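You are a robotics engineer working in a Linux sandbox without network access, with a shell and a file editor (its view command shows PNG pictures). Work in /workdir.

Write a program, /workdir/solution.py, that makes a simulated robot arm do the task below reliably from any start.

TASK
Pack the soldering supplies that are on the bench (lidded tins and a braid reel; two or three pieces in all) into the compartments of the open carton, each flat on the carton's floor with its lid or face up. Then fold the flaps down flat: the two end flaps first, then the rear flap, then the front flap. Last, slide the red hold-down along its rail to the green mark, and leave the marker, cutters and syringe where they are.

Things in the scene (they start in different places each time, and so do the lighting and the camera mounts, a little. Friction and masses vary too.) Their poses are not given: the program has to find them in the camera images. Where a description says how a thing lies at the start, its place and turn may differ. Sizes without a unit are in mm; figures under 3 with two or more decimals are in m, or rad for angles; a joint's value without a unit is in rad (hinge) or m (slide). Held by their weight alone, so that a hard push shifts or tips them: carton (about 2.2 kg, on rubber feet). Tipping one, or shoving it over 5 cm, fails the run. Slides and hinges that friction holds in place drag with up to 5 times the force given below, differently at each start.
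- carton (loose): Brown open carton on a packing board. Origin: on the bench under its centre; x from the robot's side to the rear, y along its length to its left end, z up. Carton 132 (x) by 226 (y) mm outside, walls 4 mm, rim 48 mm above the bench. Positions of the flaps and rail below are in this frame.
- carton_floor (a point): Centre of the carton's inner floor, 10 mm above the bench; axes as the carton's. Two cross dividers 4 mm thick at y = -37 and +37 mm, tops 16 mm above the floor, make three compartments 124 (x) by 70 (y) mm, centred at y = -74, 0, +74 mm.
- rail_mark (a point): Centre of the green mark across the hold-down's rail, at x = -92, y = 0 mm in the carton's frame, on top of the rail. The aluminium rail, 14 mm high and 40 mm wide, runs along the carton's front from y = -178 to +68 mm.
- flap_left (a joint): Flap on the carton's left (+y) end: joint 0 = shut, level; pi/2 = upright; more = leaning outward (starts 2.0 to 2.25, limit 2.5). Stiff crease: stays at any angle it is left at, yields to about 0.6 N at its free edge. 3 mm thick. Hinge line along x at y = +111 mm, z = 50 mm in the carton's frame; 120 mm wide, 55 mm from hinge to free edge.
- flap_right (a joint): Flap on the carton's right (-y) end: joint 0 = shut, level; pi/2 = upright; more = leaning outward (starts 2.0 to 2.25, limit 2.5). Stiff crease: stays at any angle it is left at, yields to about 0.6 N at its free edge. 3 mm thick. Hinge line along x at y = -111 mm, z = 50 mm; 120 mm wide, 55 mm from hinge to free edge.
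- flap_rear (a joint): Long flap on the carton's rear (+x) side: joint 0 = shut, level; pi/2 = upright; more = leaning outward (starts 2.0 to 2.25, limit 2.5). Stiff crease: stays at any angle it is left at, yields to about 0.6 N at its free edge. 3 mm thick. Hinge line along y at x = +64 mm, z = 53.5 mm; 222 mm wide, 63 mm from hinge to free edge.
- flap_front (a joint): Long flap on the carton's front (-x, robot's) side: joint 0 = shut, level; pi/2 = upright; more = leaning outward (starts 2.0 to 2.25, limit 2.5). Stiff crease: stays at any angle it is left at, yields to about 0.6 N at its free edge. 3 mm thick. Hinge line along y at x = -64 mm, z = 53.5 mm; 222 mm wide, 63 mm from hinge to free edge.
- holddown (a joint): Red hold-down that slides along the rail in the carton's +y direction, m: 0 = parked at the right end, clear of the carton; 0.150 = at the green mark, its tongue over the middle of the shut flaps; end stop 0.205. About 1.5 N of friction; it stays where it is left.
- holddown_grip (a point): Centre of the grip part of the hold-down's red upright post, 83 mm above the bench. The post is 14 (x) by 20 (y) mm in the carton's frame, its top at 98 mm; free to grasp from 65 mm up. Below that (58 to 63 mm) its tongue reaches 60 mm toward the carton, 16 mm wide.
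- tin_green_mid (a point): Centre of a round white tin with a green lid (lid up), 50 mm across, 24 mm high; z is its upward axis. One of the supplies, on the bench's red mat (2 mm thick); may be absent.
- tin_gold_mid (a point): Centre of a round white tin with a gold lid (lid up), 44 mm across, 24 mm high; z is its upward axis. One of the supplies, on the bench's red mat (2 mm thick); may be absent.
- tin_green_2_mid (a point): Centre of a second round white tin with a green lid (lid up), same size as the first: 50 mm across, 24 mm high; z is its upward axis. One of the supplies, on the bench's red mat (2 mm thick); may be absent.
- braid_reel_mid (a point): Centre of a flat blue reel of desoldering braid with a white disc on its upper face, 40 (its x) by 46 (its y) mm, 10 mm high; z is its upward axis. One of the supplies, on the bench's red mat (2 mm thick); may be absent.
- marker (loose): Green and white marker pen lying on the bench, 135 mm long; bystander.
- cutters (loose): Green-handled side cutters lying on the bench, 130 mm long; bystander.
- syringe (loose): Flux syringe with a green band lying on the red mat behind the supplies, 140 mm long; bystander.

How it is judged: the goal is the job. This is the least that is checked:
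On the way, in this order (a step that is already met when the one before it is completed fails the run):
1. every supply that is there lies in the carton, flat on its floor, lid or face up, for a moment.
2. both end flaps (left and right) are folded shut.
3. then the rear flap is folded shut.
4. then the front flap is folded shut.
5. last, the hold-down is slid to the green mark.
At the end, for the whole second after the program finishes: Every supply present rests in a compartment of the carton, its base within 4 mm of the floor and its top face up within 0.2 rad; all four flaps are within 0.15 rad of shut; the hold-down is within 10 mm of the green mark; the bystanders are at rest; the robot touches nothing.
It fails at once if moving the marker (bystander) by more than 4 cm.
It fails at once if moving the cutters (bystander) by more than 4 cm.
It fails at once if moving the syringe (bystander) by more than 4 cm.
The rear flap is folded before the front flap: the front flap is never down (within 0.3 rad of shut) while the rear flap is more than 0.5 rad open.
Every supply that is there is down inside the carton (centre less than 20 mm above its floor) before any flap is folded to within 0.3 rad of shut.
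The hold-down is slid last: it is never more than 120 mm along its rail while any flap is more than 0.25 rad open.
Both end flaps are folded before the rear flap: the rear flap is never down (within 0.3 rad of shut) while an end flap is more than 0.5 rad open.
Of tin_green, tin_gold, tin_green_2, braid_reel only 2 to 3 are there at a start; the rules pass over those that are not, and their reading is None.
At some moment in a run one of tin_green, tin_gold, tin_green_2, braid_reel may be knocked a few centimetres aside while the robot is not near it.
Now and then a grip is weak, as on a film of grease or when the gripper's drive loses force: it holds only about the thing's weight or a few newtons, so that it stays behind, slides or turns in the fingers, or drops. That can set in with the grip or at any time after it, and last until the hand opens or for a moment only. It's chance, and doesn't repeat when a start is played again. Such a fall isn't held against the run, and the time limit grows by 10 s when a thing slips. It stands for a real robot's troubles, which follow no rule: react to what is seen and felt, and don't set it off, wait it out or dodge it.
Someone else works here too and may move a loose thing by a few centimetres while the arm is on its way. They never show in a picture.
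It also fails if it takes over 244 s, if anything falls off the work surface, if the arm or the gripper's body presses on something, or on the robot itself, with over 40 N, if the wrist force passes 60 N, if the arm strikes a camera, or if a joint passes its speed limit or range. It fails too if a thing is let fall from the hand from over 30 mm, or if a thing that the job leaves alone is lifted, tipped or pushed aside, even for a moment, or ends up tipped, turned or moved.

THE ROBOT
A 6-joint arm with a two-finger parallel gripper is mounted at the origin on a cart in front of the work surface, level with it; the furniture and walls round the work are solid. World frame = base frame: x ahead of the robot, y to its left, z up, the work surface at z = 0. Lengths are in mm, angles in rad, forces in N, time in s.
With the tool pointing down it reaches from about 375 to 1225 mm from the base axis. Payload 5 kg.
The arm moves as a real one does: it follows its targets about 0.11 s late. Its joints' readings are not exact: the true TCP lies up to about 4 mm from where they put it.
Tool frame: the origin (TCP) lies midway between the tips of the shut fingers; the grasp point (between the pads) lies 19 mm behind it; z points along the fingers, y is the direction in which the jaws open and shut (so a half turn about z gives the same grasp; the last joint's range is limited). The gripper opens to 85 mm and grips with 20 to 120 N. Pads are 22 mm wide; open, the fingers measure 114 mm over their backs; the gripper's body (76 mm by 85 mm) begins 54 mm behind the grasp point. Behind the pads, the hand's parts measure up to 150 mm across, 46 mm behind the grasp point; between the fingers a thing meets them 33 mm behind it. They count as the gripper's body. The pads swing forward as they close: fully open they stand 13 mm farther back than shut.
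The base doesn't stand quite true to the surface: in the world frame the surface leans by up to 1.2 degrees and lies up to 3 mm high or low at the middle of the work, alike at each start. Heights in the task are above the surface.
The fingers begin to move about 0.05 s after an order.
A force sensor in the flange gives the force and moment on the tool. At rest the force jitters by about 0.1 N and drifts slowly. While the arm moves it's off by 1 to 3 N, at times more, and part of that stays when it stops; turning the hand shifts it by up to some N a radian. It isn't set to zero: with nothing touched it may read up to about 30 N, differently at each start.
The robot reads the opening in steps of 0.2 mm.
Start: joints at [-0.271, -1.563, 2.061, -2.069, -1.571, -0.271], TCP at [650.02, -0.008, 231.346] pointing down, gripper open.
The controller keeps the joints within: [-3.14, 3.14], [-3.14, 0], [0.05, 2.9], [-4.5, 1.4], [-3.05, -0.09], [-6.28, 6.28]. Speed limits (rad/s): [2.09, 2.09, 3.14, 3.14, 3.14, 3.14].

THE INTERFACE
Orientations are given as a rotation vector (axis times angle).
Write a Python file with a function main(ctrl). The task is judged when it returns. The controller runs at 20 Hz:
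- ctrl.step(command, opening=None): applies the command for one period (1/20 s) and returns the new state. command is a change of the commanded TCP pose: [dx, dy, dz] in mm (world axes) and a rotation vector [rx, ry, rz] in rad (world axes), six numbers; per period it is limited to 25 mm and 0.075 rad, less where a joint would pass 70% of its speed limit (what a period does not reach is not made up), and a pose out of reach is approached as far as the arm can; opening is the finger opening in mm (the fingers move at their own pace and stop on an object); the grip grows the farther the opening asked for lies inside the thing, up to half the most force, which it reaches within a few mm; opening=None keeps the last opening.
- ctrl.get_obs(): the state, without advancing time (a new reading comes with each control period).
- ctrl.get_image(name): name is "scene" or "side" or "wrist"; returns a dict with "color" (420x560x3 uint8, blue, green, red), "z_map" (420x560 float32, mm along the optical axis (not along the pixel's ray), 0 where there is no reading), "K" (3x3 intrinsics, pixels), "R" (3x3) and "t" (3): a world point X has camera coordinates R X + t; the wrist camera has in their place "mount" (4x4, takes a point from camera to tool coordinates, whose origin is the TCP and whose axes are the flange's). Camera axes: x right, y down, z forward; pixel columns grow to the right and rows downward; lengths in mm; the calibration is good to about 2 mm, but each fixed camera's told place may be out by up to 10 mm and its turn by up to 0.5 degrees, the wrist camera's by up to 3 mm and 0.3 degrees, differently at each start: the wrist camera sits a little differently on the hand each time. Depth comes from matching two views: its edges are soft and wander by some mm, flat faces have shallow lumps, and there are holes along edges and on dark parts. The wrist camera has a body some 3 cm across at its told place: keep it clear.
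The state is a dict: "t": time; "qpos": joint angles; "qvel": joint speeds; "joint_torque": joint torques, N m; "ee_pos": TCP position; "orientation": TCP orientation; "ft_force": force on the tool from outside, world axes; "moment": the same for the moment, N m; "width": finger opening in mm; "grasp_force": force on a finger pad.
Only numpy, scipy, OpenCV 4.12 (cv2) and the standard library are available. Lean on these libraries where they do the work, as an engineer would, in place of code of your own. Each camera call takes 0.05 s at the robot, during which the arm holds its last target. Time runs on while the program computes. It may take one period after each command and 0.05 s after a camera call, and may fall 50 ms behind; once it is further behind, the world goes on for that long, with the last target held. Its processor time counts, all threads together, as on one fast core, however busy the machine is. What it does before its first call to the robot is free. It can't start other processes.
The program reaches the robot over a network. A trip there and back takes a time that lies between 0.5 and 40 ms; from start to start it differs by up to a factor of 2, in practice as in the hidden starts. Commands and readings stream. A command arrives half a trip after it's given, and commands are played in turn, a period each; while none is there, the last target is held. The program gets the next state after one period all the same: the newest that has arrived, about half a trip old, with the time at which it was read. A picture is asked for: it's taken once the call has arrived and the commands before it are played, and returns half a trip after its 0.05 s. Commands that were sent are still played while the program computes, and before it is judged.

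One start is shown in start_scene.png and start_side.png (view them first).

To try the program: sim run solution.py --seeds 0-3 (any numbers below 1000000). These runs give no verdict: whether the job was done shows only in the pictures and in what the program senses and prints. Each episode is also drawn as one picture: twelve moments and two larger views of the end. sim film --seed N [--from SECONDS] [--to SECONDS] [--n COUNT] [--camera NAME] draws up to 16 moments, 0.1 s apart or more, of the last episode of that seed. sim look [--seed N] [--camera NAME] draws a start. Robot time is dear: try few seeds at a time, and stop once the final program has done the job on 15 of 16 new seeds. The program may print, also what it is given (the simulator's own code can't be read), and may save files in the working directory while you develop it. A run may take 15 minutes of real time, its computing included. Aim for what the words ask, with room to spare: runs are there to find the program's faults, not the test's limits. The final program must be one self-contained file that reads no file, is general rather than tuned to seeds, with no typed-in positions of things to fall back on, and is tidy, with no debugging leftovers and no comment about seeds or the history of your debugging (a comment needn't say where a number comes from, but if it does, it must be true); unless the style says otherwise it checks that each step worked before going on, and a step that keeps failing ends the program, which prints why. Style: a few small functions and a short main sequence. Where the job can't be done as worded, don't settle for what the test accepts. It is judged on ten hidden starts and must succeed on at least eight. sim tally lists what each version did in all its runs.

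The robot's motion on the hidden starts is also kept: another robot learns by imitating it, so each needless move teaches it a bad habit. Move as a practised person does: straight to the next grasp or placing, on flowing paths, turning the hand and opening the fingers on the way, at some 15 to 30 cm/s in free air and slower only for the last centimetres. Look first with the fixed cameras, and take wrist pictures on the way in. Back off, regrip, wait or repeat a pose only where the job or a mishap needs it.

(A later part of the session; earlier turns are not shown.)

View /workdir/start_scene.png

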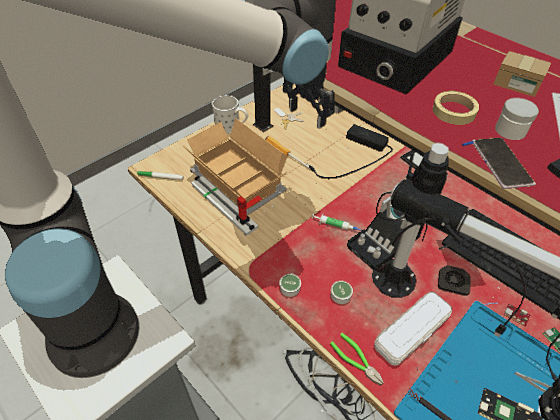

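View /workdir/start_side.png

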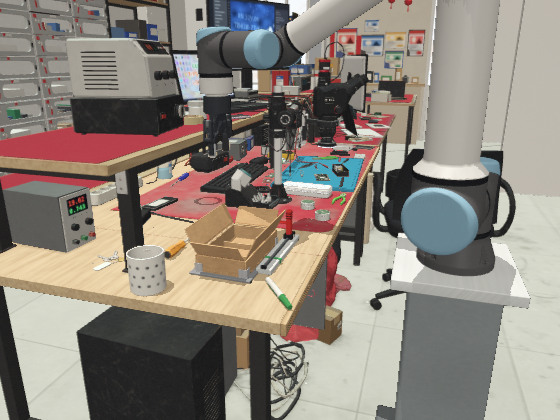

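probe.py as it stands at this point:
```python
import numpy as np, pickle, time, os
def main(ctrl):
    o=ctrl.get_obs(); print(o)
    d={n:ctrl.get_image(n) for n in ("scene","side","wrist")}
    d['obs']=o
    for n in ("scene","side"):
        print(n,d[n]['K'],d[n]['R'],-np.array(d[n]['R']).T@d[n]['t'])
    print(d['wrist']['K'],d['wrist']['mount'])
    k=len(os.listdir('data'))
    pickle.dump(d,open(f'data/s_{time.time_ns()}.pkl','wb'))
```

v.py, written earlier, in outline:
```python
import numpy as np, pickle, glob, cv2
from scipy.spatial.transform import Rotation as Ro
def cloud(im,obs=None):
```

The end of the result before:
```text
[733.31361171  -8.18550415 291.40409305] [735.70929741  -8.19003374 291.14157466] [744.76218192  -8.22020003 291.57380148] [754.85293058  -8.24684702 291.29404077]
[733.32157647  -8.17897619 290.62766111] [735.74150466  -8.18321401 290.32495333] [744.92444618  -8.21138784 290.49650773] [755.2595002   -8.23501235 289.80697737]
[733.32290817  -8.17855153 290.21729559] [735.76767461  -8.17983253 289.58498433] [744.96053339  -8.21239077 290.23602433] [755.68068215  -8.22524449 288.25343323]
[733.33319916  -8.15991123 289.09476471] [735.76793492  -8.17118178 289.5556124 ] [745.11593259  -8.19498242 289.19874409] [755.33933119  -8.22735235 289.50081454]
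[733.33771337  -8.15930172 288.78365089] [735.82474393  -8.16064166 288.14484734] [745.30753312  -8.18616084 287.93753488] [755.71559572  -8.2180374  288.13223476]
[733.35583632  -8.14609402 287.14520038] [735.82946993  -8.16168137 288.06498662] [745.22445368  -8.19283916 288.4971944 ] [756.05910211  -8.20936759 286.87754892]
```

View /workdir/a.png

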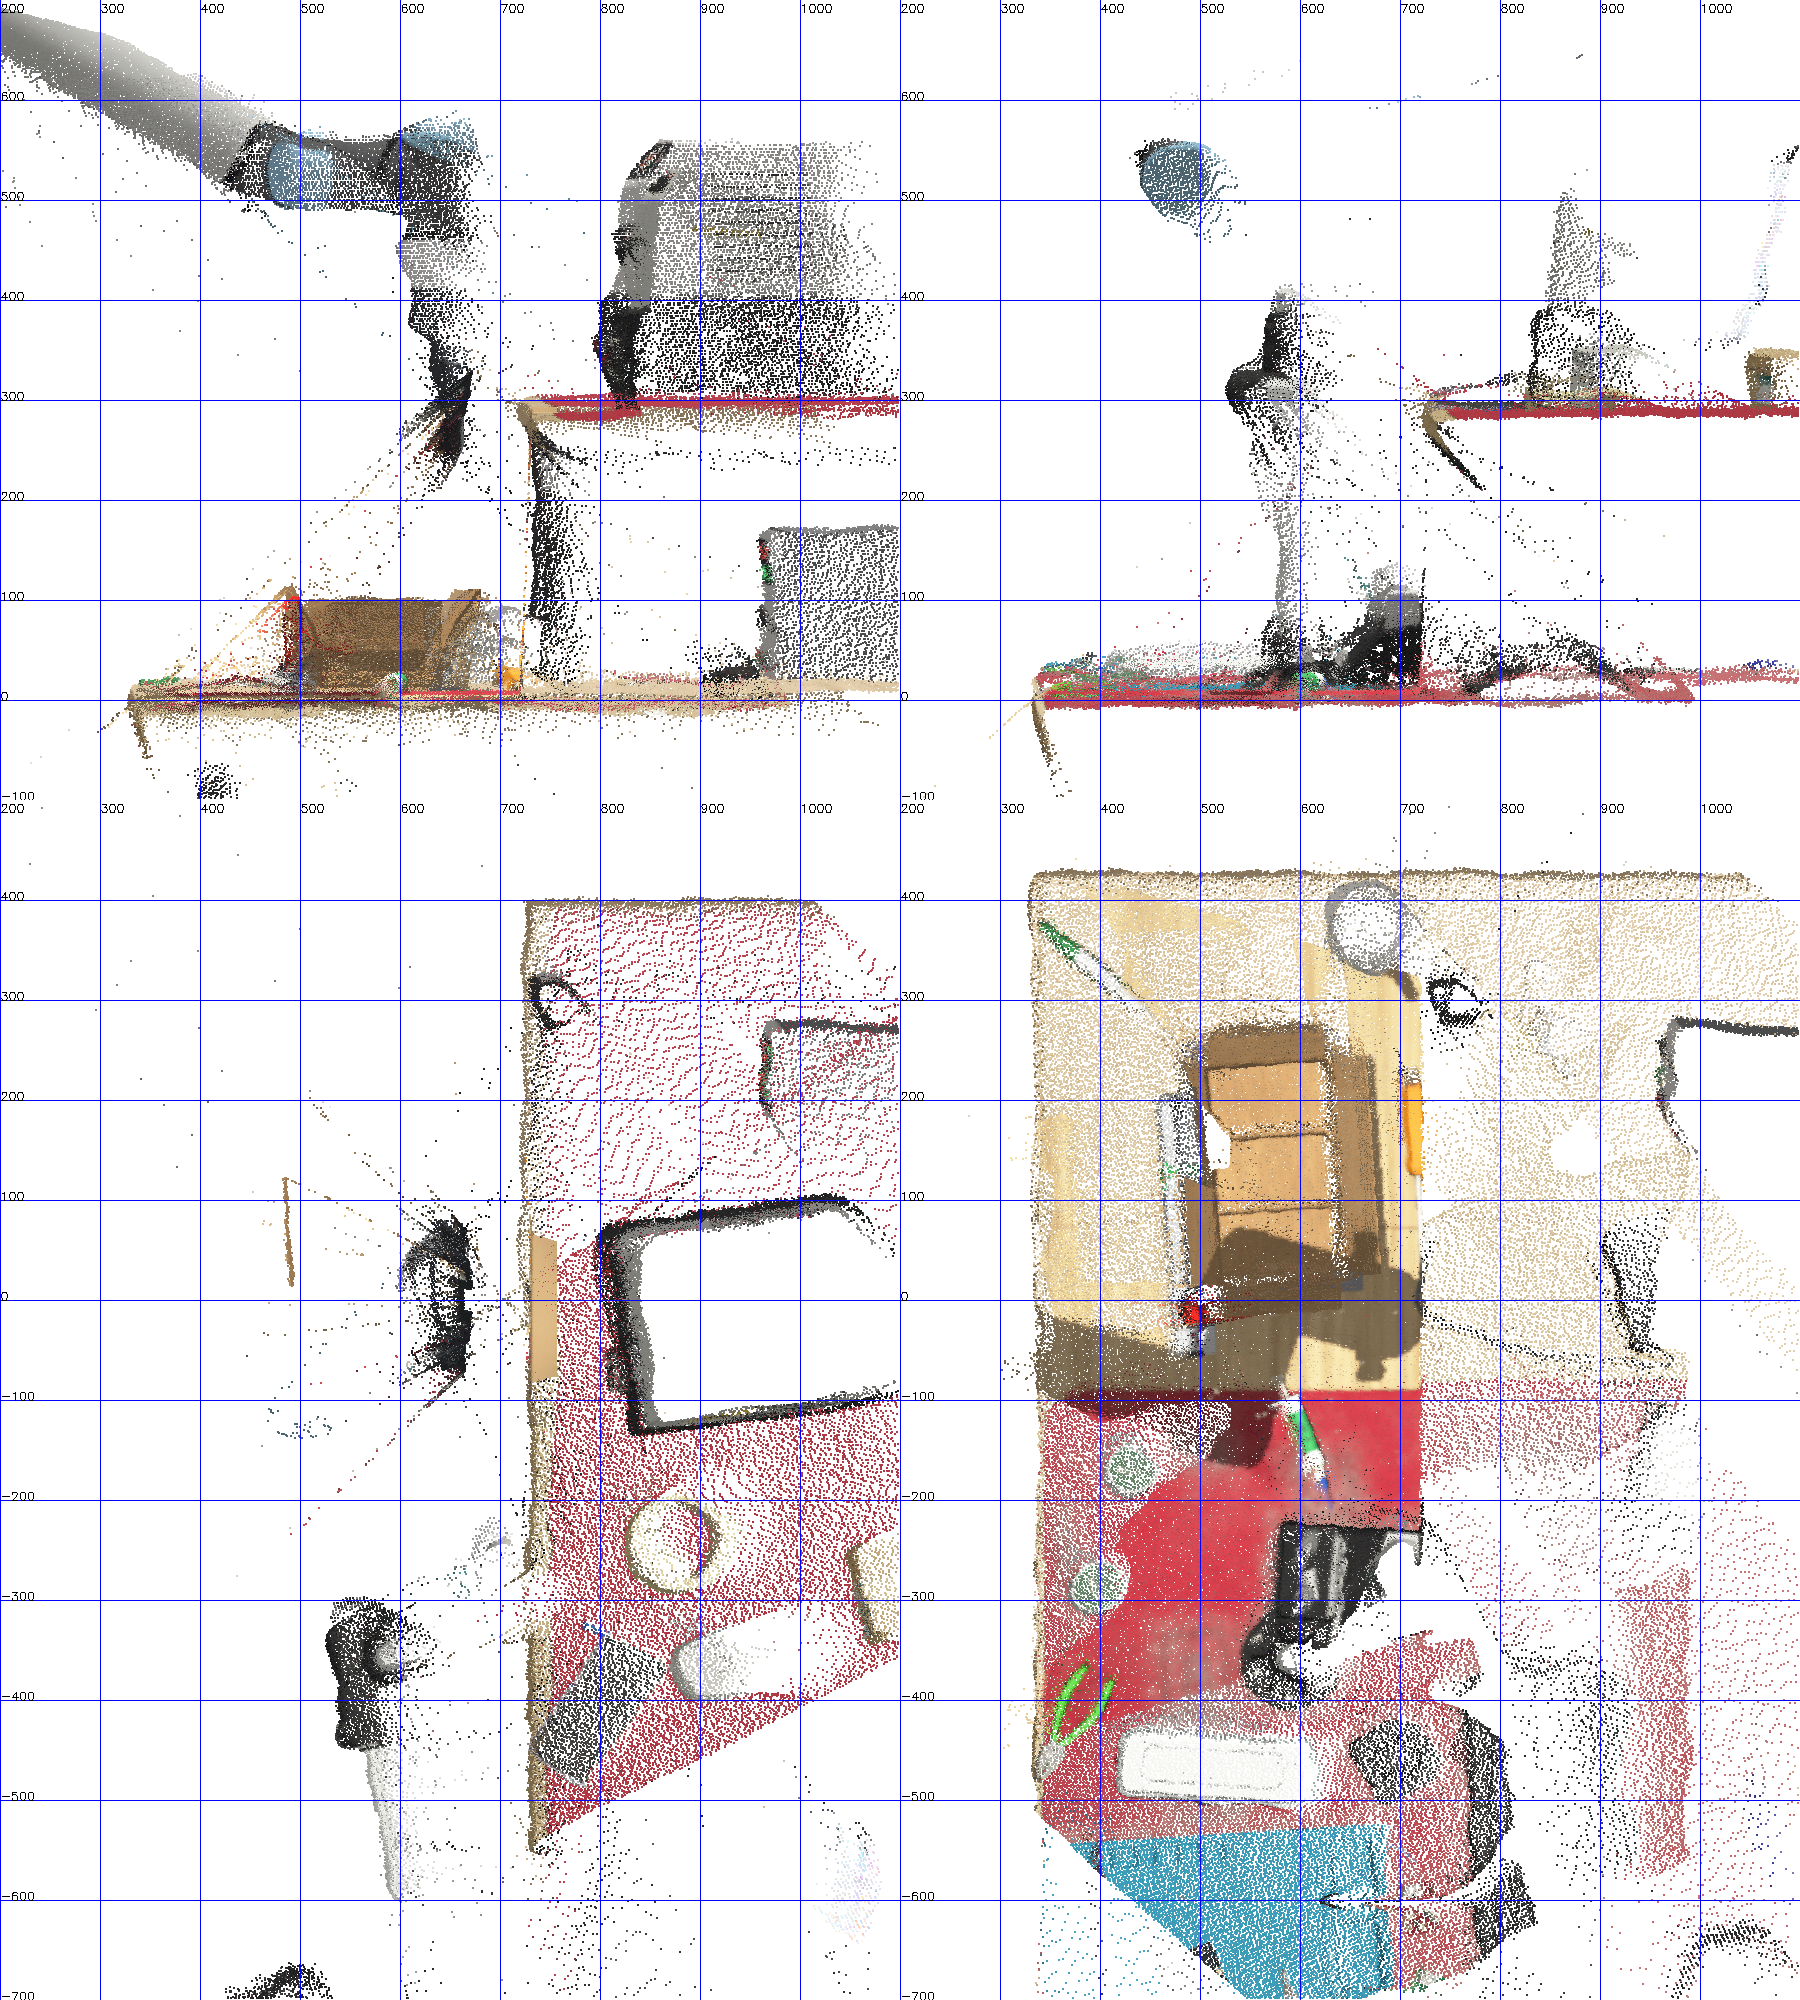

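```bash
cd /workdir; cat > probe2.py <<'E'
import numpy as np, pickle, time
from collections import deque
from scipy.spatial.transform import Rotation as Ro
def main(ctrl):
    log=[];pics=[]
    o=ctrl.get_obs();log.append(o)
    def pic(n='wrist'):
        b=ctrl.get_obs(); im=ctrl.get_image(n); a=ctrl.get_obs(); log.append(a); pics.append((n,im,b,a)); return im
    print(pic().keys()); pic('scene')
    cur=np.r_[o['ee_pos'],0.]; hist=deque([cur.copy()]*6,6); sent=cur.copy()
    def tick(op=None):
        nonlocal sent
        hist.append(cur.copy()); m=np.mean(hist,0); d=m-sent; sent=m
        s=ctrl.step([*d[:3],0,0,d[3]],op); s['cmd']=m; log.append(s)
    def go(p,v,op=None):
        nonlocal cur
        a=cur.copy();p=np.array(p,float);n=int(np.ceil(max(np.linalg.norm(p[:3]-a[:3])/v*20,abs(p[3]-a[3])/.06,1)))
        for i in range(n): cur=a+(p-a)*(i+1)/n; tick(op)
    def rest(n=12,op=None):
        for i in range(n): tick(op)
    h=np.pi/2
    go([560,0,220,.3],200);go([550,0,170,h],200);rest();pic()
    go([550,80,170,h],200);pic();go([550,160,170,h],200);pic();go([550,200,170,h],200);rest();pic()
    go([550,120,170,h],200);pic();go([550,60,170,h],100);pic();rest();pic()
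    rest(25,0);pic();pic('side');pic('scene')
    go([450,-200,130,h],250,70);rest();pic();pic('scene')
    pickle.dump((log,pics),open(f'data/m_{time.time_ns()}.pkl','wb'))
E
sim run probe2.py --seeds 6-8; sim run probe.py --seeds 9-20 | grep seed
```

```text
seed 6: ran (10.72 s, 0.05 s of it while the program computed)
  peaks (forces smoothed over 0.04 s; joint_speed as a share of its limit): {'wrist_N': 2.03, 'joint_speed': 0.37}
  printed:
    dict_keys(['color', 'z_map', 'K', 'mount'])
seed 7: ran (10.62 s)
  peaks (forces smoothed over 0.04 s; joint_speed as a share of its limit): {'wrist_N': 2.03, 'joint_speed': 0.37}
  printed:
    dict_keys(['color', 'z_map', 'K', 'mount'])
seed 8: ran (10.62 s)
  peaks (forces smoothed over 0.04 s; joint_speed as a share of its limit): {'wrist_N': 2.04, 'joint_speed': 0.37}; upsets: ['carton was moved 16 mm at 3.0 s']
  printed:
    dict_keys(['color', 'z_map', 'K', 'mount'])
seed 6 drawn, picture: /workdir/pics/film_9_6.png
seed 7 drawn, picture: /workdir/pics/film_9_7.png
seed 8 drawn, picture: /workdir/pics/film_9_8.png
3 run
seed 9: ran (1.52 s)
seed 10: ran (1.52 s)
seed 11: ran (1.5 s)
seed 12: ran (1.5 s)
seed 13: ran (1.51 s)
seed 14: ran (1.52 s)
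seed 15: ran (1.5 s)
seed 16: ran (1.52 s)
seed 17: ran (1.53 s)
seed 18: ran (1.52 s)
seed 19: ran (1.51 s)
seed 20: ran (1.52 s)
```

```bash
cd /workdir; cat > v3.py <<'E'
from v import *
D=[pickle.load(open(f,'rb')) for f in sorted(glob.glob('data/s_*'))][6:]
cv2.imwrite('a.png',np.vstack([np.hstack([cv2.resize(d['scene']['color'][90:390,110:450],None,fx=1.5,fy=1.5,interpolation=cv2.INTER_CUBIC) for d in D[i:i+4]]) for i in (0,4,8)]))
M=[pickle.load(open(f,'rb')) for f in sorted(glob.glob('data/m_*'))]
log,pics=M[0]
for n,im,b,a in pics: print(n,b['t'],a['t'],b['ee_pos'].round(1),a['ee_pos'].round(1))
ims=[p[1]['color'] for p in pics[2:]]+[M[1][1][-2][1]['color']]
cv2.imwrite('b.png',np.vstack([np.hstack(ims[i:i+4]) for i in (0,4,8)]))
for s in log[::3]: print(round(s['t'],3),s.get('cmd',np.zeros(3))[:3].round(1),s['ee_pos'].round(1),s['ft_force'].round(1),s['width'],round(s['grasp_force'],1))
E
python3 v3.py
```

View /workdir/a.png

View /workdir/b.png

```text
wrist 0.0 0.0583 [650.   -0.  231.3] [650.   -0.  231.3]
scene 0.0583 0.1333 [650.   -0.  231.3] [650.   -0.  231.3]
wrist 2.3333 2.4 [550.   0. 170.] [550.   0. 170.]
wrist 2.8 2.8667 [550.1  31.6 170. ] [550.1  44.1 170. ]
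wrist 3.2667 3.3333 [550.1 110.9 170. ] [550.1 123.9 170. ]
wrist 4.1333 4.2083 [550. 200. 170.] [550. 200. 170.]
wrist 4.6083 4.675 [550.1 168.4 170. ] [550.1 155.9 170. ]
wrist 5.275 5.3417 [550.   84.5 170. ] [550.  78. 170.]
wrist 5.9417 6.0167 [550.  60. 170.] [550.  60. 170.]
wrist 7.2667 7.3333 [550.  60. 170.] [550.  60. 170.]
side 7.3333 7.4 [550.  60. 170.] [550.  60. 170.]
scene 7.4 7.475 [550.  60. 170.] [550.  60. 170.]
wrist 9.225 9.2917 [ 450. -200.  130.] [ 450. -200.  130.]
scene 9.2917 9.3583 [ 450. -200.  130.] [ 450. -200.  130.]
0.0 [0. 0. 0.] [650.   -0.  231.3] [-6.3 16.5  1.8] 85.47 0.0
0.183 [648.5  -0.  231.2] [650.   -0.  231.3] [-6.2 16.7  1.8] 85.47 0.0
0.333 [635.   -0.  229.5] [ 6.459e+02 -1.000e-01  2.309e+02] [-5.4 15.9  1.8] 85.47 0.0
0.483 [609.5  -0.  226.2] [ 6.297e+02 -1.000e-01  2.288e+02] [-5.9 15.6  1.2] 85.47 0.0
0.633 [582.5  -0.  222.8] [ 6.041e+02 -1.000e-01  2.256e+02] [-6.7 16.5  2. ] 85.47 0.0
0.783 [564.   -0.  218.3] [578.6  -0.  222. ] [-9.  15.7  3.5] 85.47 0.0
0.933 [558.4   0.  212. ] [562.9   0.  217.1] [-8.7 17.6  1.7] 85.47 0.0
1.083 [557.    0.  205.2] [558.4   0.  210.7] [-8.1 16.6  1.7] 85.47 0.0
1.233 [555.7   0.  198.4] [556.8  -0.  203.9] [-7.2 16.4  2.1] 85.47 0.0
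1.383 [554.3   0.  191.6] [555.4  -0.  197.1] [-8.8 16.   2. ] 85.47 0.0
1.533 [553.    0.  184.8] [554.1  -0.  190.2] [-9.5 15.7  2.8] 85.47 0.0
1.683 [551.6   0.  178. ] [552.7  -0.  183.4] [-10.5  15.1   1.6] 85.47 0.0
1.833 [550.5   0.  172.3] [551.3   0.  176.7] [-11.1  15.1   2. ] 85.47 0.0
1.983 [550.   0. 170.] [550.3   0.  171.8] [-11.   14.8   1.6] 85.47 0.0
2.133 [550.   0. 170.] [550.    0.  170.1] [-11.2  15.4   2.1] 85.47 0.0
2.283 [550.   0. 170.] [550.   0. 170.] [-11.1  15.2   2.1] 85.47 0.0
2.45 [550.    1.7 170. ] [550.   0. 170.] [-11.1  15.    2.1] 85.47 0.0
2.6 [550.   16.7 170. ] [550.    4.6 170. ] [-10.9  13.2   2.2] 85.47 0.0
2.75 [550.  45. 170.] [550.1  22.6 170. ] [-11.2  13.    1.2] 85.47 0.0
2.917 [550.  65. 170.] [550.   50.4 170. ] [-11.3  15.2   1.2] 85.47 0.0
3.067 [550.  95. 170.] [550.1  71.6 170. ] [-10.9  14.1   1.9] 85.47 0.0
3.217 [550. 125. 170.] [550.1 101.  170. ] [-10.   14.9   2.9] 85.47 0.0
3.383 [550. 145. 170.] [550.  130.3 170. ] [-11.5  15.1   2. ] 85.47 0.0
3.533 [550. 175. 170.] [550.1 151.6 170. ] [-11.2  13.1   1.1] 85.47 0.0
3.683 [550. 195. 170.] [550.1 179.2 170. ] [-11.6  15.5   1.5] 85.47 0.0
3.833 [550. 200. 170.] [550. 196. 170.] [-11.3  14.9   1.5] 85.47 0.0
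3.983 [550. 200. 170.] [550.  199.8 170. ] [-10.9  15.1   1.1] 85.47 0.0
4.133 [550. 200. 170.] [550. 200. 170.] [-10.8  14.8   1.6] 85.47 0.0
4.308 [550. 195. 170.] [550.  199.6 170. ] [-10.9  15.6   1.7] 85.47 0.0
4.458 [550. 175. 170.] [550. 191. 170.] [-11.   16.6   1. ] 85.47 0.0
4.608 [550. 145. 170.] [550.1 168.4 170. ] [-11.1  15.3   2.2] 85.47 0.0
4.775 [550.  127.5 170. ] [550.1 144.6 170. ] [-10.5  16.2   2.4] 85.47 0.0
4.925 [550.  107.5 170. ] [550.1 123.3 170. ] [-10.   14.7   1.7] 85.47 0.0
5.075 [550.   92.5 170. ] [550.1 104.8 170. ] [-10.8  14.5   1.7] 85.47 0.0
5.225 [550.   77.5 170. ] [550.   89.5 170. ] [-11.8  14.8   1.5] 85.47 0.0
5.392 [550.   68.3 170. ] [550.1  74.8 170. ] [-10.8  14.6   1.7] 85.47 0.0
5.542 [550.   60.8 170. ] [550.   66.5 170. ] [-10.7  14.3   2.6] 85.47 0.0
5.692 [550.  60. 170.] [550.   60.8 170. ] [-10.9  15.    2.3] 85.47 0.0
5.842 [550.  60. 170.] [550.  60. 170.] [-11.1  15.3   2. ] 85.47 0.0
6.017 [0. 0. 0.] [550.  60. 170.] [-10.9  15.2   1.9] 85.47 0.0
6.167 [550.  60. 170.] [550.  60. 170.] [-11.   15.3   1.8] 75.48 0.0
6.317 [550.  60. 170.] [550.  60. 170.] [-10.8  15.4   1.7] 54.168 0.0
6.467 [550.  60. 170.] [550.  60. 170.] [-11.   15.3   1.8] 30.858 0.0
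6.617 [550.  60. 170.] [550.  60. 170.] [-10.9  15.5   1.8] 7.104 0.0
6.767 [550.  60. 170.] [550.  60. 170.] [-11.1  15.4   1.7] 0.0 0.0
6.917 [550.  60. 170.] [550.  60. 170.] [-11.1  15.3   1.9] 0.0 0.0
7.067 [550.  60. 170.] [550.  60. 170.] [-11.   15.4   2. ] 0.0 0.0
7.217 [550.  60. 170.] [550.  60. 170.] [-11.   15.5   1.9] 0.0 0.0
7.4 [0. 0. 0.] [550.  60. 170.] [-10.9  15.3   1.9] 0.0 0.0
7.575 [547.8  54.3 169.1] [549.8  59.6 170. ] [-10.7  15.6   2. ] 3.552 0.0
7.725 [539.1  31.7 165.7] [546.2  49.8 168.5] [-10.3  16.1   2.8] 25.752 0.0
7.875 [526.1  -2.2 160.4] [536.4  24.2 164.6] [-10.4  15.7   3.1] 48.174 0.0
8.025 [513.  -36.1 155.2] [523.7  -9.1 159.4] [-11.2  14.9   1.2] 69.26400000000001 0.0
8.175 [500. -70. 150.] [510.6 -43.  154.2] [-9.8 14.7  2.4] 69.93 0.0
8.325 [ 487.  -103.9  144.8] [497.6 -76.9 149. ] [-11.2  14.8   3. ] 69.93 0.0
8.475 [ 473.9 -137.8  139.6] [ 484.6 -110.8  143.8] [-10.9  16.3   2.3] 69.93 0.0
8.625 [ 460.9 -171.7  134.3] [ 471.5 -144.7  138.5] [-11.2  14.8   1.9] 69.93 0.0
8.775 [ 452.2 -194.3  130.9] [ 459.2 -176.5  133.6] [-10.8  13.9   3.1] 69.93 0.0
8.925 [ 450. -200.  130.] [ 451.8 -195.5  130.7] [-11.6  14.3   1.8] 69.93 0.0
9.075 [ 450. -200.  130.] [ 450.1 -199.8  130. ] [-10.3  15.    1.9] 69.93 0.0
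9.225 [ 450. -200.  130.] [ 450. -200.  130.] [-10.6  15.1   1.7] 69.93 0.0
```

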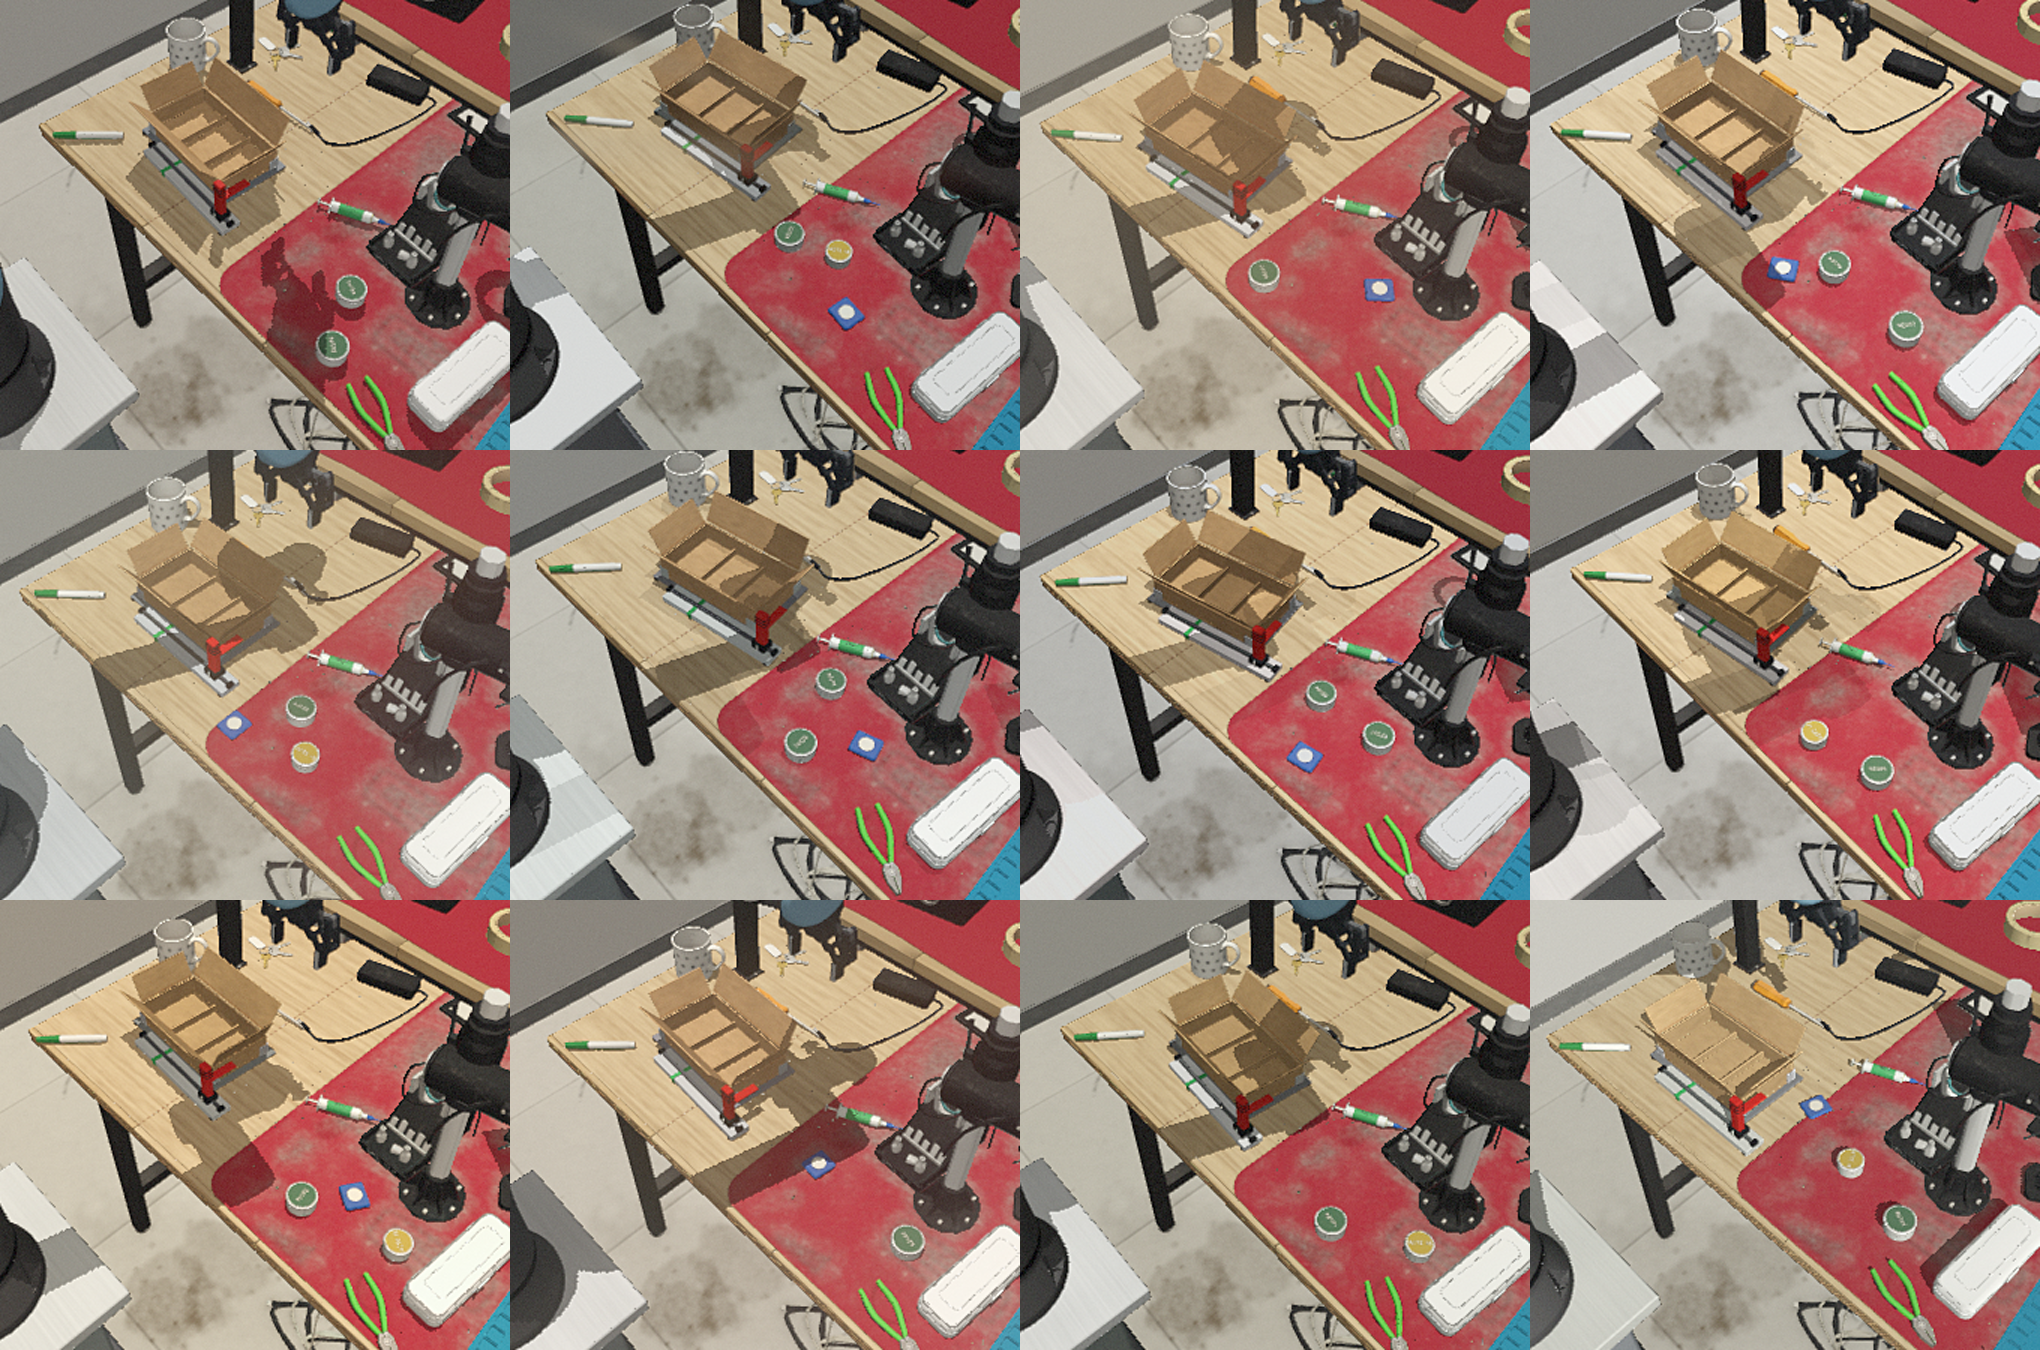

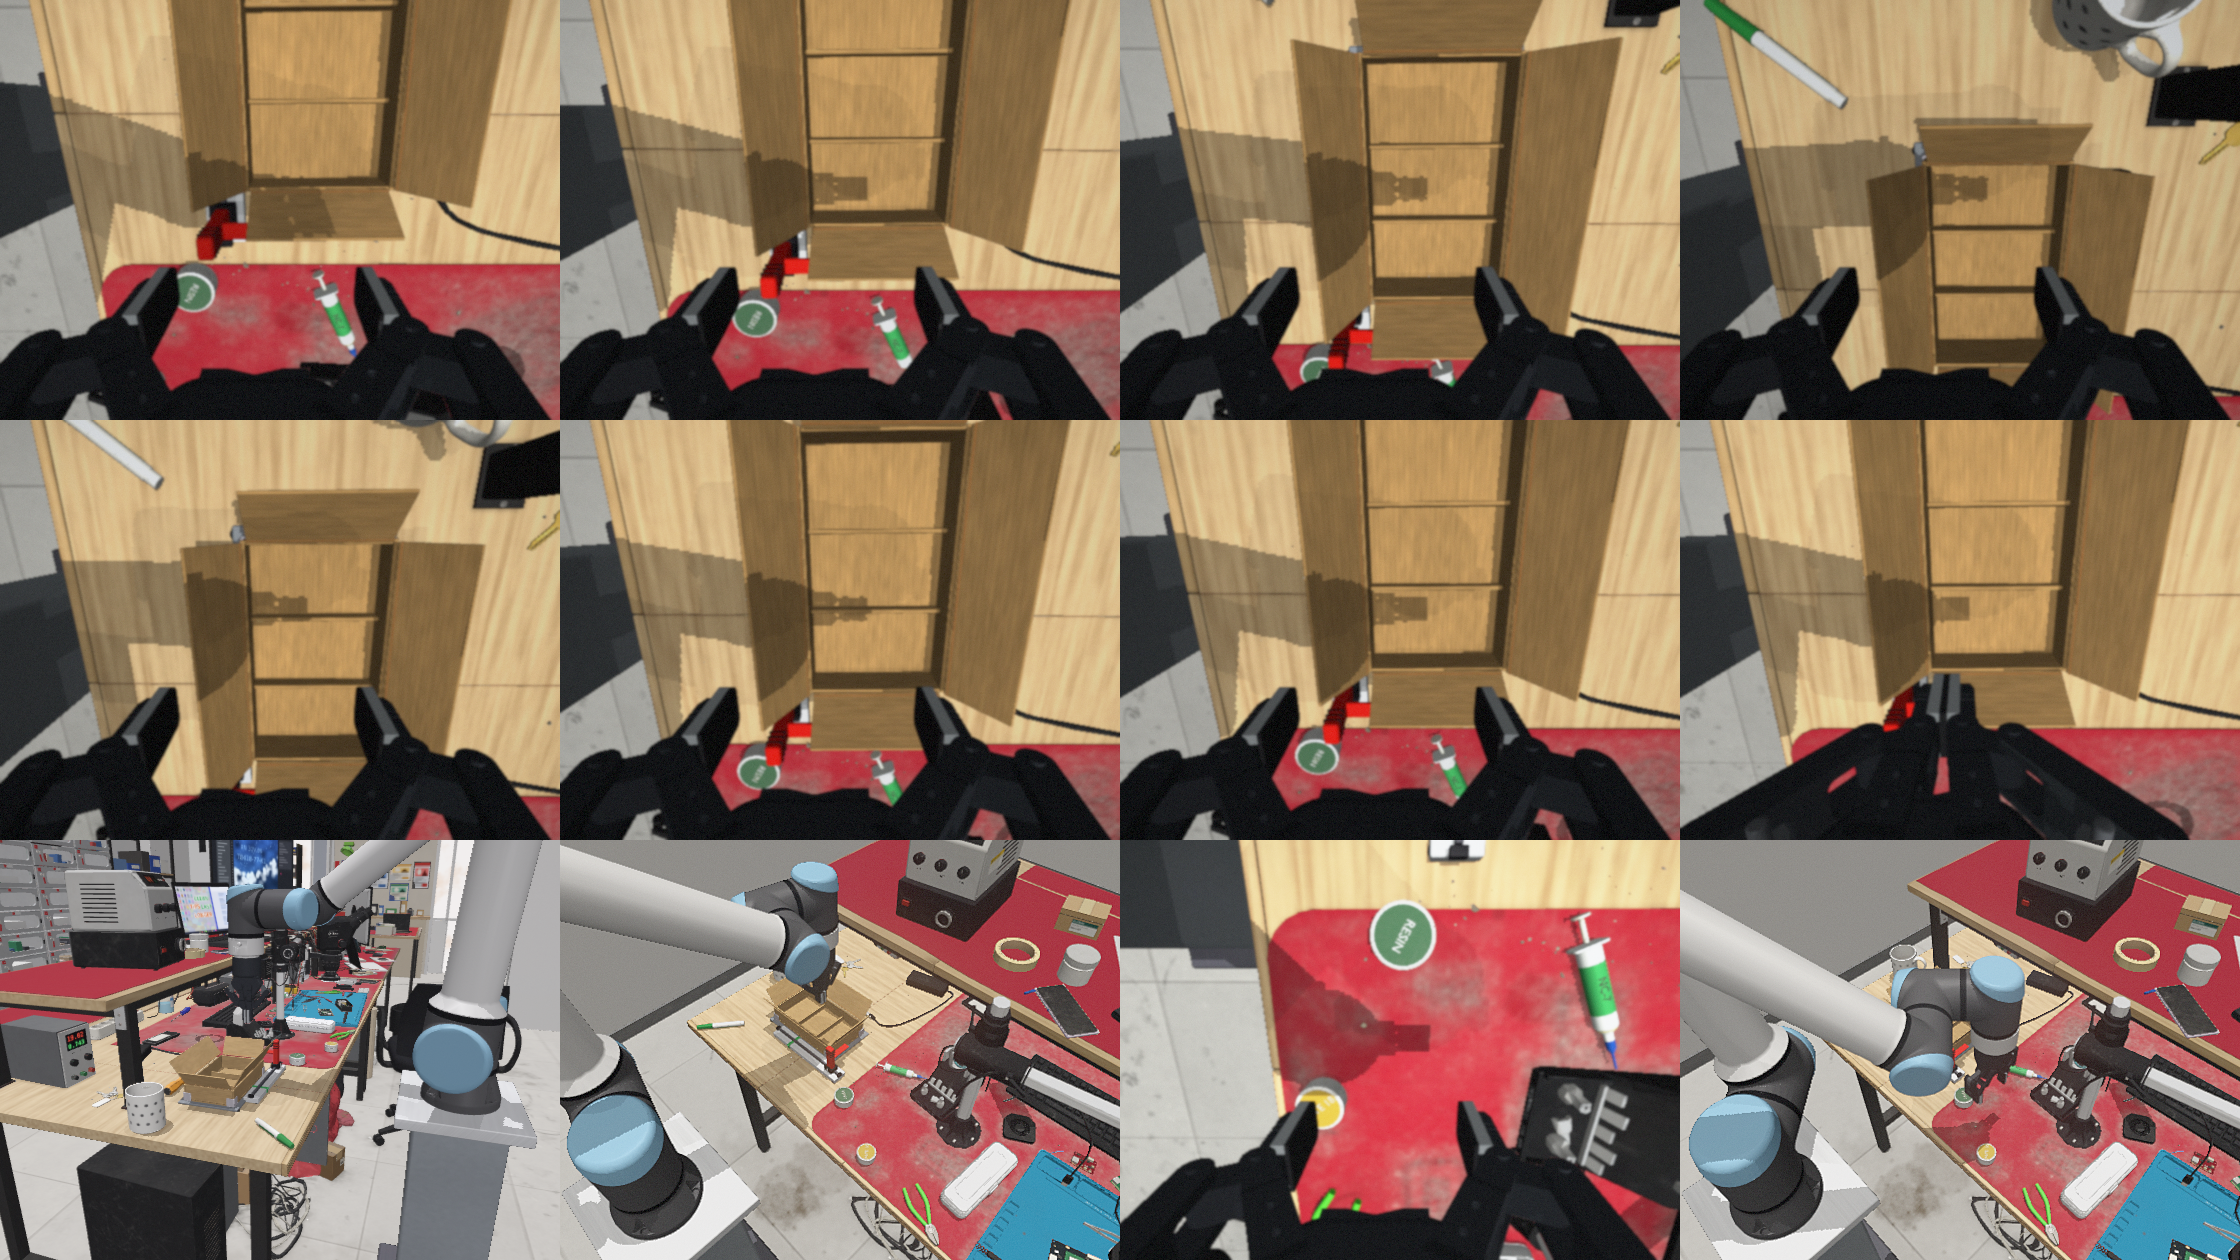

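```bash
cd /workdir; cat > per.py <<'E'
from collections import deque, namedtuple
import cv2
import numpy as np
from scipy.spatial.transform import Rotation

cv2.setNumThreads(1)
UP = np.array([0.0, 0.0, 1.0])
Flap = namedtuple("Flap", "hinge inward length width")
FLAPS = {
    "left": Flap(np.array([0, 111, 50.0]), np.array([0, -1.0, 0]), 55, 120),
    "right": Flap(np.array([0, -111, 50.0]), np.array([0, 1.0, 0]), 55, 120),
    "rear": Flap(np.array([64, 0, 53.5]), np.array([-1.0, 0, 0]), 63, 222),
    "front": Flap(np.array([-64, 0, 53.5]), np.array([1.0, 0, 0]), 63, 222),
}
FLOOR = 10.0

def turn(yaw):
    return Rotation.from_rotvec([0, 0, yaw]).as_matrix()

class View:
    def __init__(self, image, rot, eye):
        K, depth = image["K"], image["z_map"]
        v, u = np.indices(depth.shape, np.float32)
        rays = cv2.merge([(u - np.float32(K[0, 2])) / np.float32(K[0, 0]), (v - np.float32(K[1, 2])) / np.float32(K[1, 1]), np.ones_like(u)])
        self.rays = cv2.transform(rays, rot)
        self.eye = eye
        self.points = self.rays * depth[..., None] + eye.astype(np.float32)
        self.hsv = cv2.cvtColor(cv2.GaussianBlur(image["color"], (3, 3), 0), cv2.COLOR_BGR2HSV)
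        self.valid = depth > 0
    def surface(self, step=5):
        p = self.points[::step, ::step]
        ok = cv2.erode(self.valid[::step, ::step].astype(np.uint8), np.ones((3, 3), np.uint8)) > 0
        n = np.cross(np.gradient(p, axis=0), np.gradient(p, axis=1))
        n /= np.linalg.norm(n, axis=2, keepdims=True) + 1e-9
        sight = self.eye - p
        ok &= np.sum(n * sight, 2) > 0.25 * np.linalg.norm(sight, axis=2)
        return p[ok], n[ok], self.hsv[::step, ::step][ok]

def fit_plane(p):
    A = np.c_[p[:, :2], np.ones(len(p))]
    coef = np.array([0, 0, 0.])
    for gate in (15, 8, 5, 3, 2):
        near = np.abs(A @ coef - p[:, 2]) < gate
        coef = np.linalg.lstsq(A[near], p[near, 2], rcond=None)[0]
    return coef
E
cat > t1.py <<'E'
from v import *
from per import *
import time
def wv(im,o):
    R=Ro.from_rotvec(o['orientation']).as_matrix();M=im['mount']
    return View(im,R@M[:3,:3],R@M[:3,3]+o['ee_pos'])
D=[pickle.load(open(f,'rb')) for f in sorted(glob.glob('data/s_*'))]
for d in D:
    t=time.time();w=wv(d['wrist'],d['obs']);p,n,h=w.surface();t=time.time()-t
    wood=(h[:,0]>10)&(h[:,0]<30)
    c=fit_plane(p[wood]); c2=fit_plane(p[(h[:,0]>165)])
    im=d['scene'];s=View(im,im['R'].T,-im['R'].T@im['t']);p2,n2,h2=s.surface()
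    k=(p2[:,0]>340)&(p2[:,0]<720)&(np.abs(p2[:,1])<400)
    c3=fit_plane(p2[k])
    f=lambda c:(np.degrees(c[:2]).round(2),round(c@[550,0,1],1))
    print(round(t,3),len(p),f(c),f(c2),f(c3))
M=[pickle.load(open(f,'rb')) for f in sorted(glob.glob('data/m_*'))]
out=[]
for log,pics in M:
    for i in (0,2,5,8,12):
        n,im,b,a=pics[i];w=wv(im,a);p,nn,h=w.surface()
        print(i,f(fit_plane(p[(h[:,0]>10)&(h[:,0]<30)])) if i<12 else f(fit_plane(p[(h[:,0]>165)])))
log,pics=M[0]
n,im,b,a=pics[4];w=wv(im,a)
z=w.points[...,2];A=cv2.applyColorMap(np.clip((z+10)*2,0,255).astype(np.uint8),cv2.COLORMAP_TURBO)*w.valid[...,None]
n,im,b,a=M[1][1][12];w2=wv(im,a)
z=w2.points[...,2];B=cv2.applyColorMap(np.clip((z+10)*6,0,255).astype(np.uint8),cv2.COLORMAP_TURBO)*w2.valid[...,None]
p,nn,h=w.surface(2)
def sc(x,y):
    img=np.full((420,1120,3),255,np.uint8)
    for a_,b_ in zip(x,y): cv2.circle(img,(int(a_*3.3),int(400-b_*3.3)),0,(0,0,0))
    return img
k=np.abs(p[:,1]-130)<8; k2=np.abs(p[:,0]-560)<8
cv2.imwrite('a.png',np.vstack([np.hstack([A,B]).astype(np.uint8),sc(p[k,0]-400,p[k,2]),sc(p[k2,1]+30,p[k2,2])]))
E
python3 t1.py
```

View /workdir/a.png

```text
0.014 6334 (array([ 0.34, -0.34]), np.float64(4.8)) (array([ 0.32, -0.34]), np.float64(6.9)) (array([ 0.92, -0.7 ]), np.float64(-2.6))
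0.01 6627 (array([ 0.27, -0.41]), np.float64(4.7)) (array([ 0.4 , -0.47]), np.float64(6.5)) (array([ 0.33, -0.29]), np.float64(-1.1))
0.007 6382 (array([ 0.23, -0.21]), np.float64(1.7)) (array([ 0.39, -0.31]), np.float64(3.4)) (array([ 0.14, -0.11]), np.float64(8.9))
0.006 6422 (array([ 0.4 , -0.64]), np.float64(0.7)) (array([ 0.36, -0.56]), np.float64(2.9)) (array([ 0.35, -0.2 ]), np.float64(0.3))
0.005 6129 (array([ 0.34, -0.56]), np.float64(2.9)) (array([ 0.44, -0.57]), np.float64(4.5)) (array([-0.03, -0.63]), np.float64(3.2))
0.006 6505 (array([ 0.24, -0.44]), np.float64(1.7)) (array([ 0.31, -0.35]), np.float64(3.8)) (array([ 0.06, -0.58]), np.float64(3.9))
0.006 6806 (array([ 0.33, -0.75]), np.float64(2.7)) (array([ 0.34, -0.74]), np.float64(4.5)) (array([ 0.01, -0.72]), np.float64(0.3))
0.007 6354 (array([0.18, 1.42]), np.float64(5.7)) (array([ 0.39, -0.34]), np.float64(6.6)) (array([ 0.52, -0.66]), np.float64(-1.9))
0.007 6469 (array([ 0.44, -0.37]), np.float64(2.0)) (array([ 0.32, -0.27]), np.float64(4.4)) (array([ 0.35, -0.24]), np.float64(17.1))
0.006 6607 (array([ 0.62, -0.57]), np.float64(1.7)) (array([ 0.59, -0.56]), np.float64(3.7)) (array([ 0.48, -0.14]), np.float64(11.5))
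0.007 6634 (array([ 0.46, -0.36]), np.float64(0.1)) (array([ 0.37, -0.29]), np.float64(2.4)) (array([ 0.54, -0.17]), np.float64(4.6))
0.008 6467 (array([ 0.6 , -0.65]), np.float64(6.8)) (array([ 0.57, -0.62]), np.float64(8.8)) (array([ 0.53, -0.59]), np.float64(3.1))
0.007 6460 (array([ 0.15, -0.37]), np.float64(5.7)) (array([ 0.16, -0.44]), np.float64(7.6)) (array([ 0.55, -0.21]), np.float64(4.4))
0.007 6689 (array([ 0.34, -0.61]), np.float64(5.2)) (array([ 0.36, -0.65]), np.float64(6.8)) (array([ 0.33, -0.22]), np.float64(-1.0))
0.007 6326 (array([ 0.42, -0.6 ]), np.float64(5.2)) (array([ 0.39, -0.6 ]), np.float64(7.3)) (array([ 0.27, -0.55]), np.float64(4.5))
0.006 6422 (array([ 0.42, -0.5 ]), np.float64(5.8)) (array([ 0.36, -0.44]), np.float64(8.2)) (array([ 0.25, -0.32]), np.float64(5.2))
0.007 6635 (array([ 0.51, -0.52]), np.float64(3.5)) (array([ 0.67, -0.58]), np.float64(5.1)) (array([ 0.03, -0.49]), np.float64(-4.2))
0.007 6556 (array([ 0.27, -0.41]), np.float64(6.1)) (array([ 0.24, -0.38]), np.float64(8.1)) (array([ 0.79, -0.54]), np.float64(7.0))
0 (array([ 0.34, -0.41]), np.float64(4.0))
2 (array([ 0.25, -0.53]), np.float64(4.1))
5 (array([ 0.31, -0.49]), np.float64(4.8))
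8 (array([ 0.28, -0.49]), np.float64(4.3))
12 (array([ 0.16, -0.55]), np.float64(5.2))
0 (array([ 0.19, -0.54]), np.float64(5.9))
2 (array([ 0.38, -0.62]), np.float64(5.3))
5 (array([ 0.45, -0.55]), np.float64(6.1))
8 (array([ 0.42, -0.59]), np.float64(5.5))
12 (array([ 0.29, -0.63]), np.float64(5.9))
0 (array([ 0.34, -0.68]), np.float64(6.0))
2 (array([ 0.5 , -0.49]), np.float64(5.6))
5 (array([ 0.56, -0.42]), np.float64(6.0))
8 (array([ 0.52, -0.49]), np.float64(5.7))
12 (array([ 0.39, -0.49]), np.float64(6.8))
```

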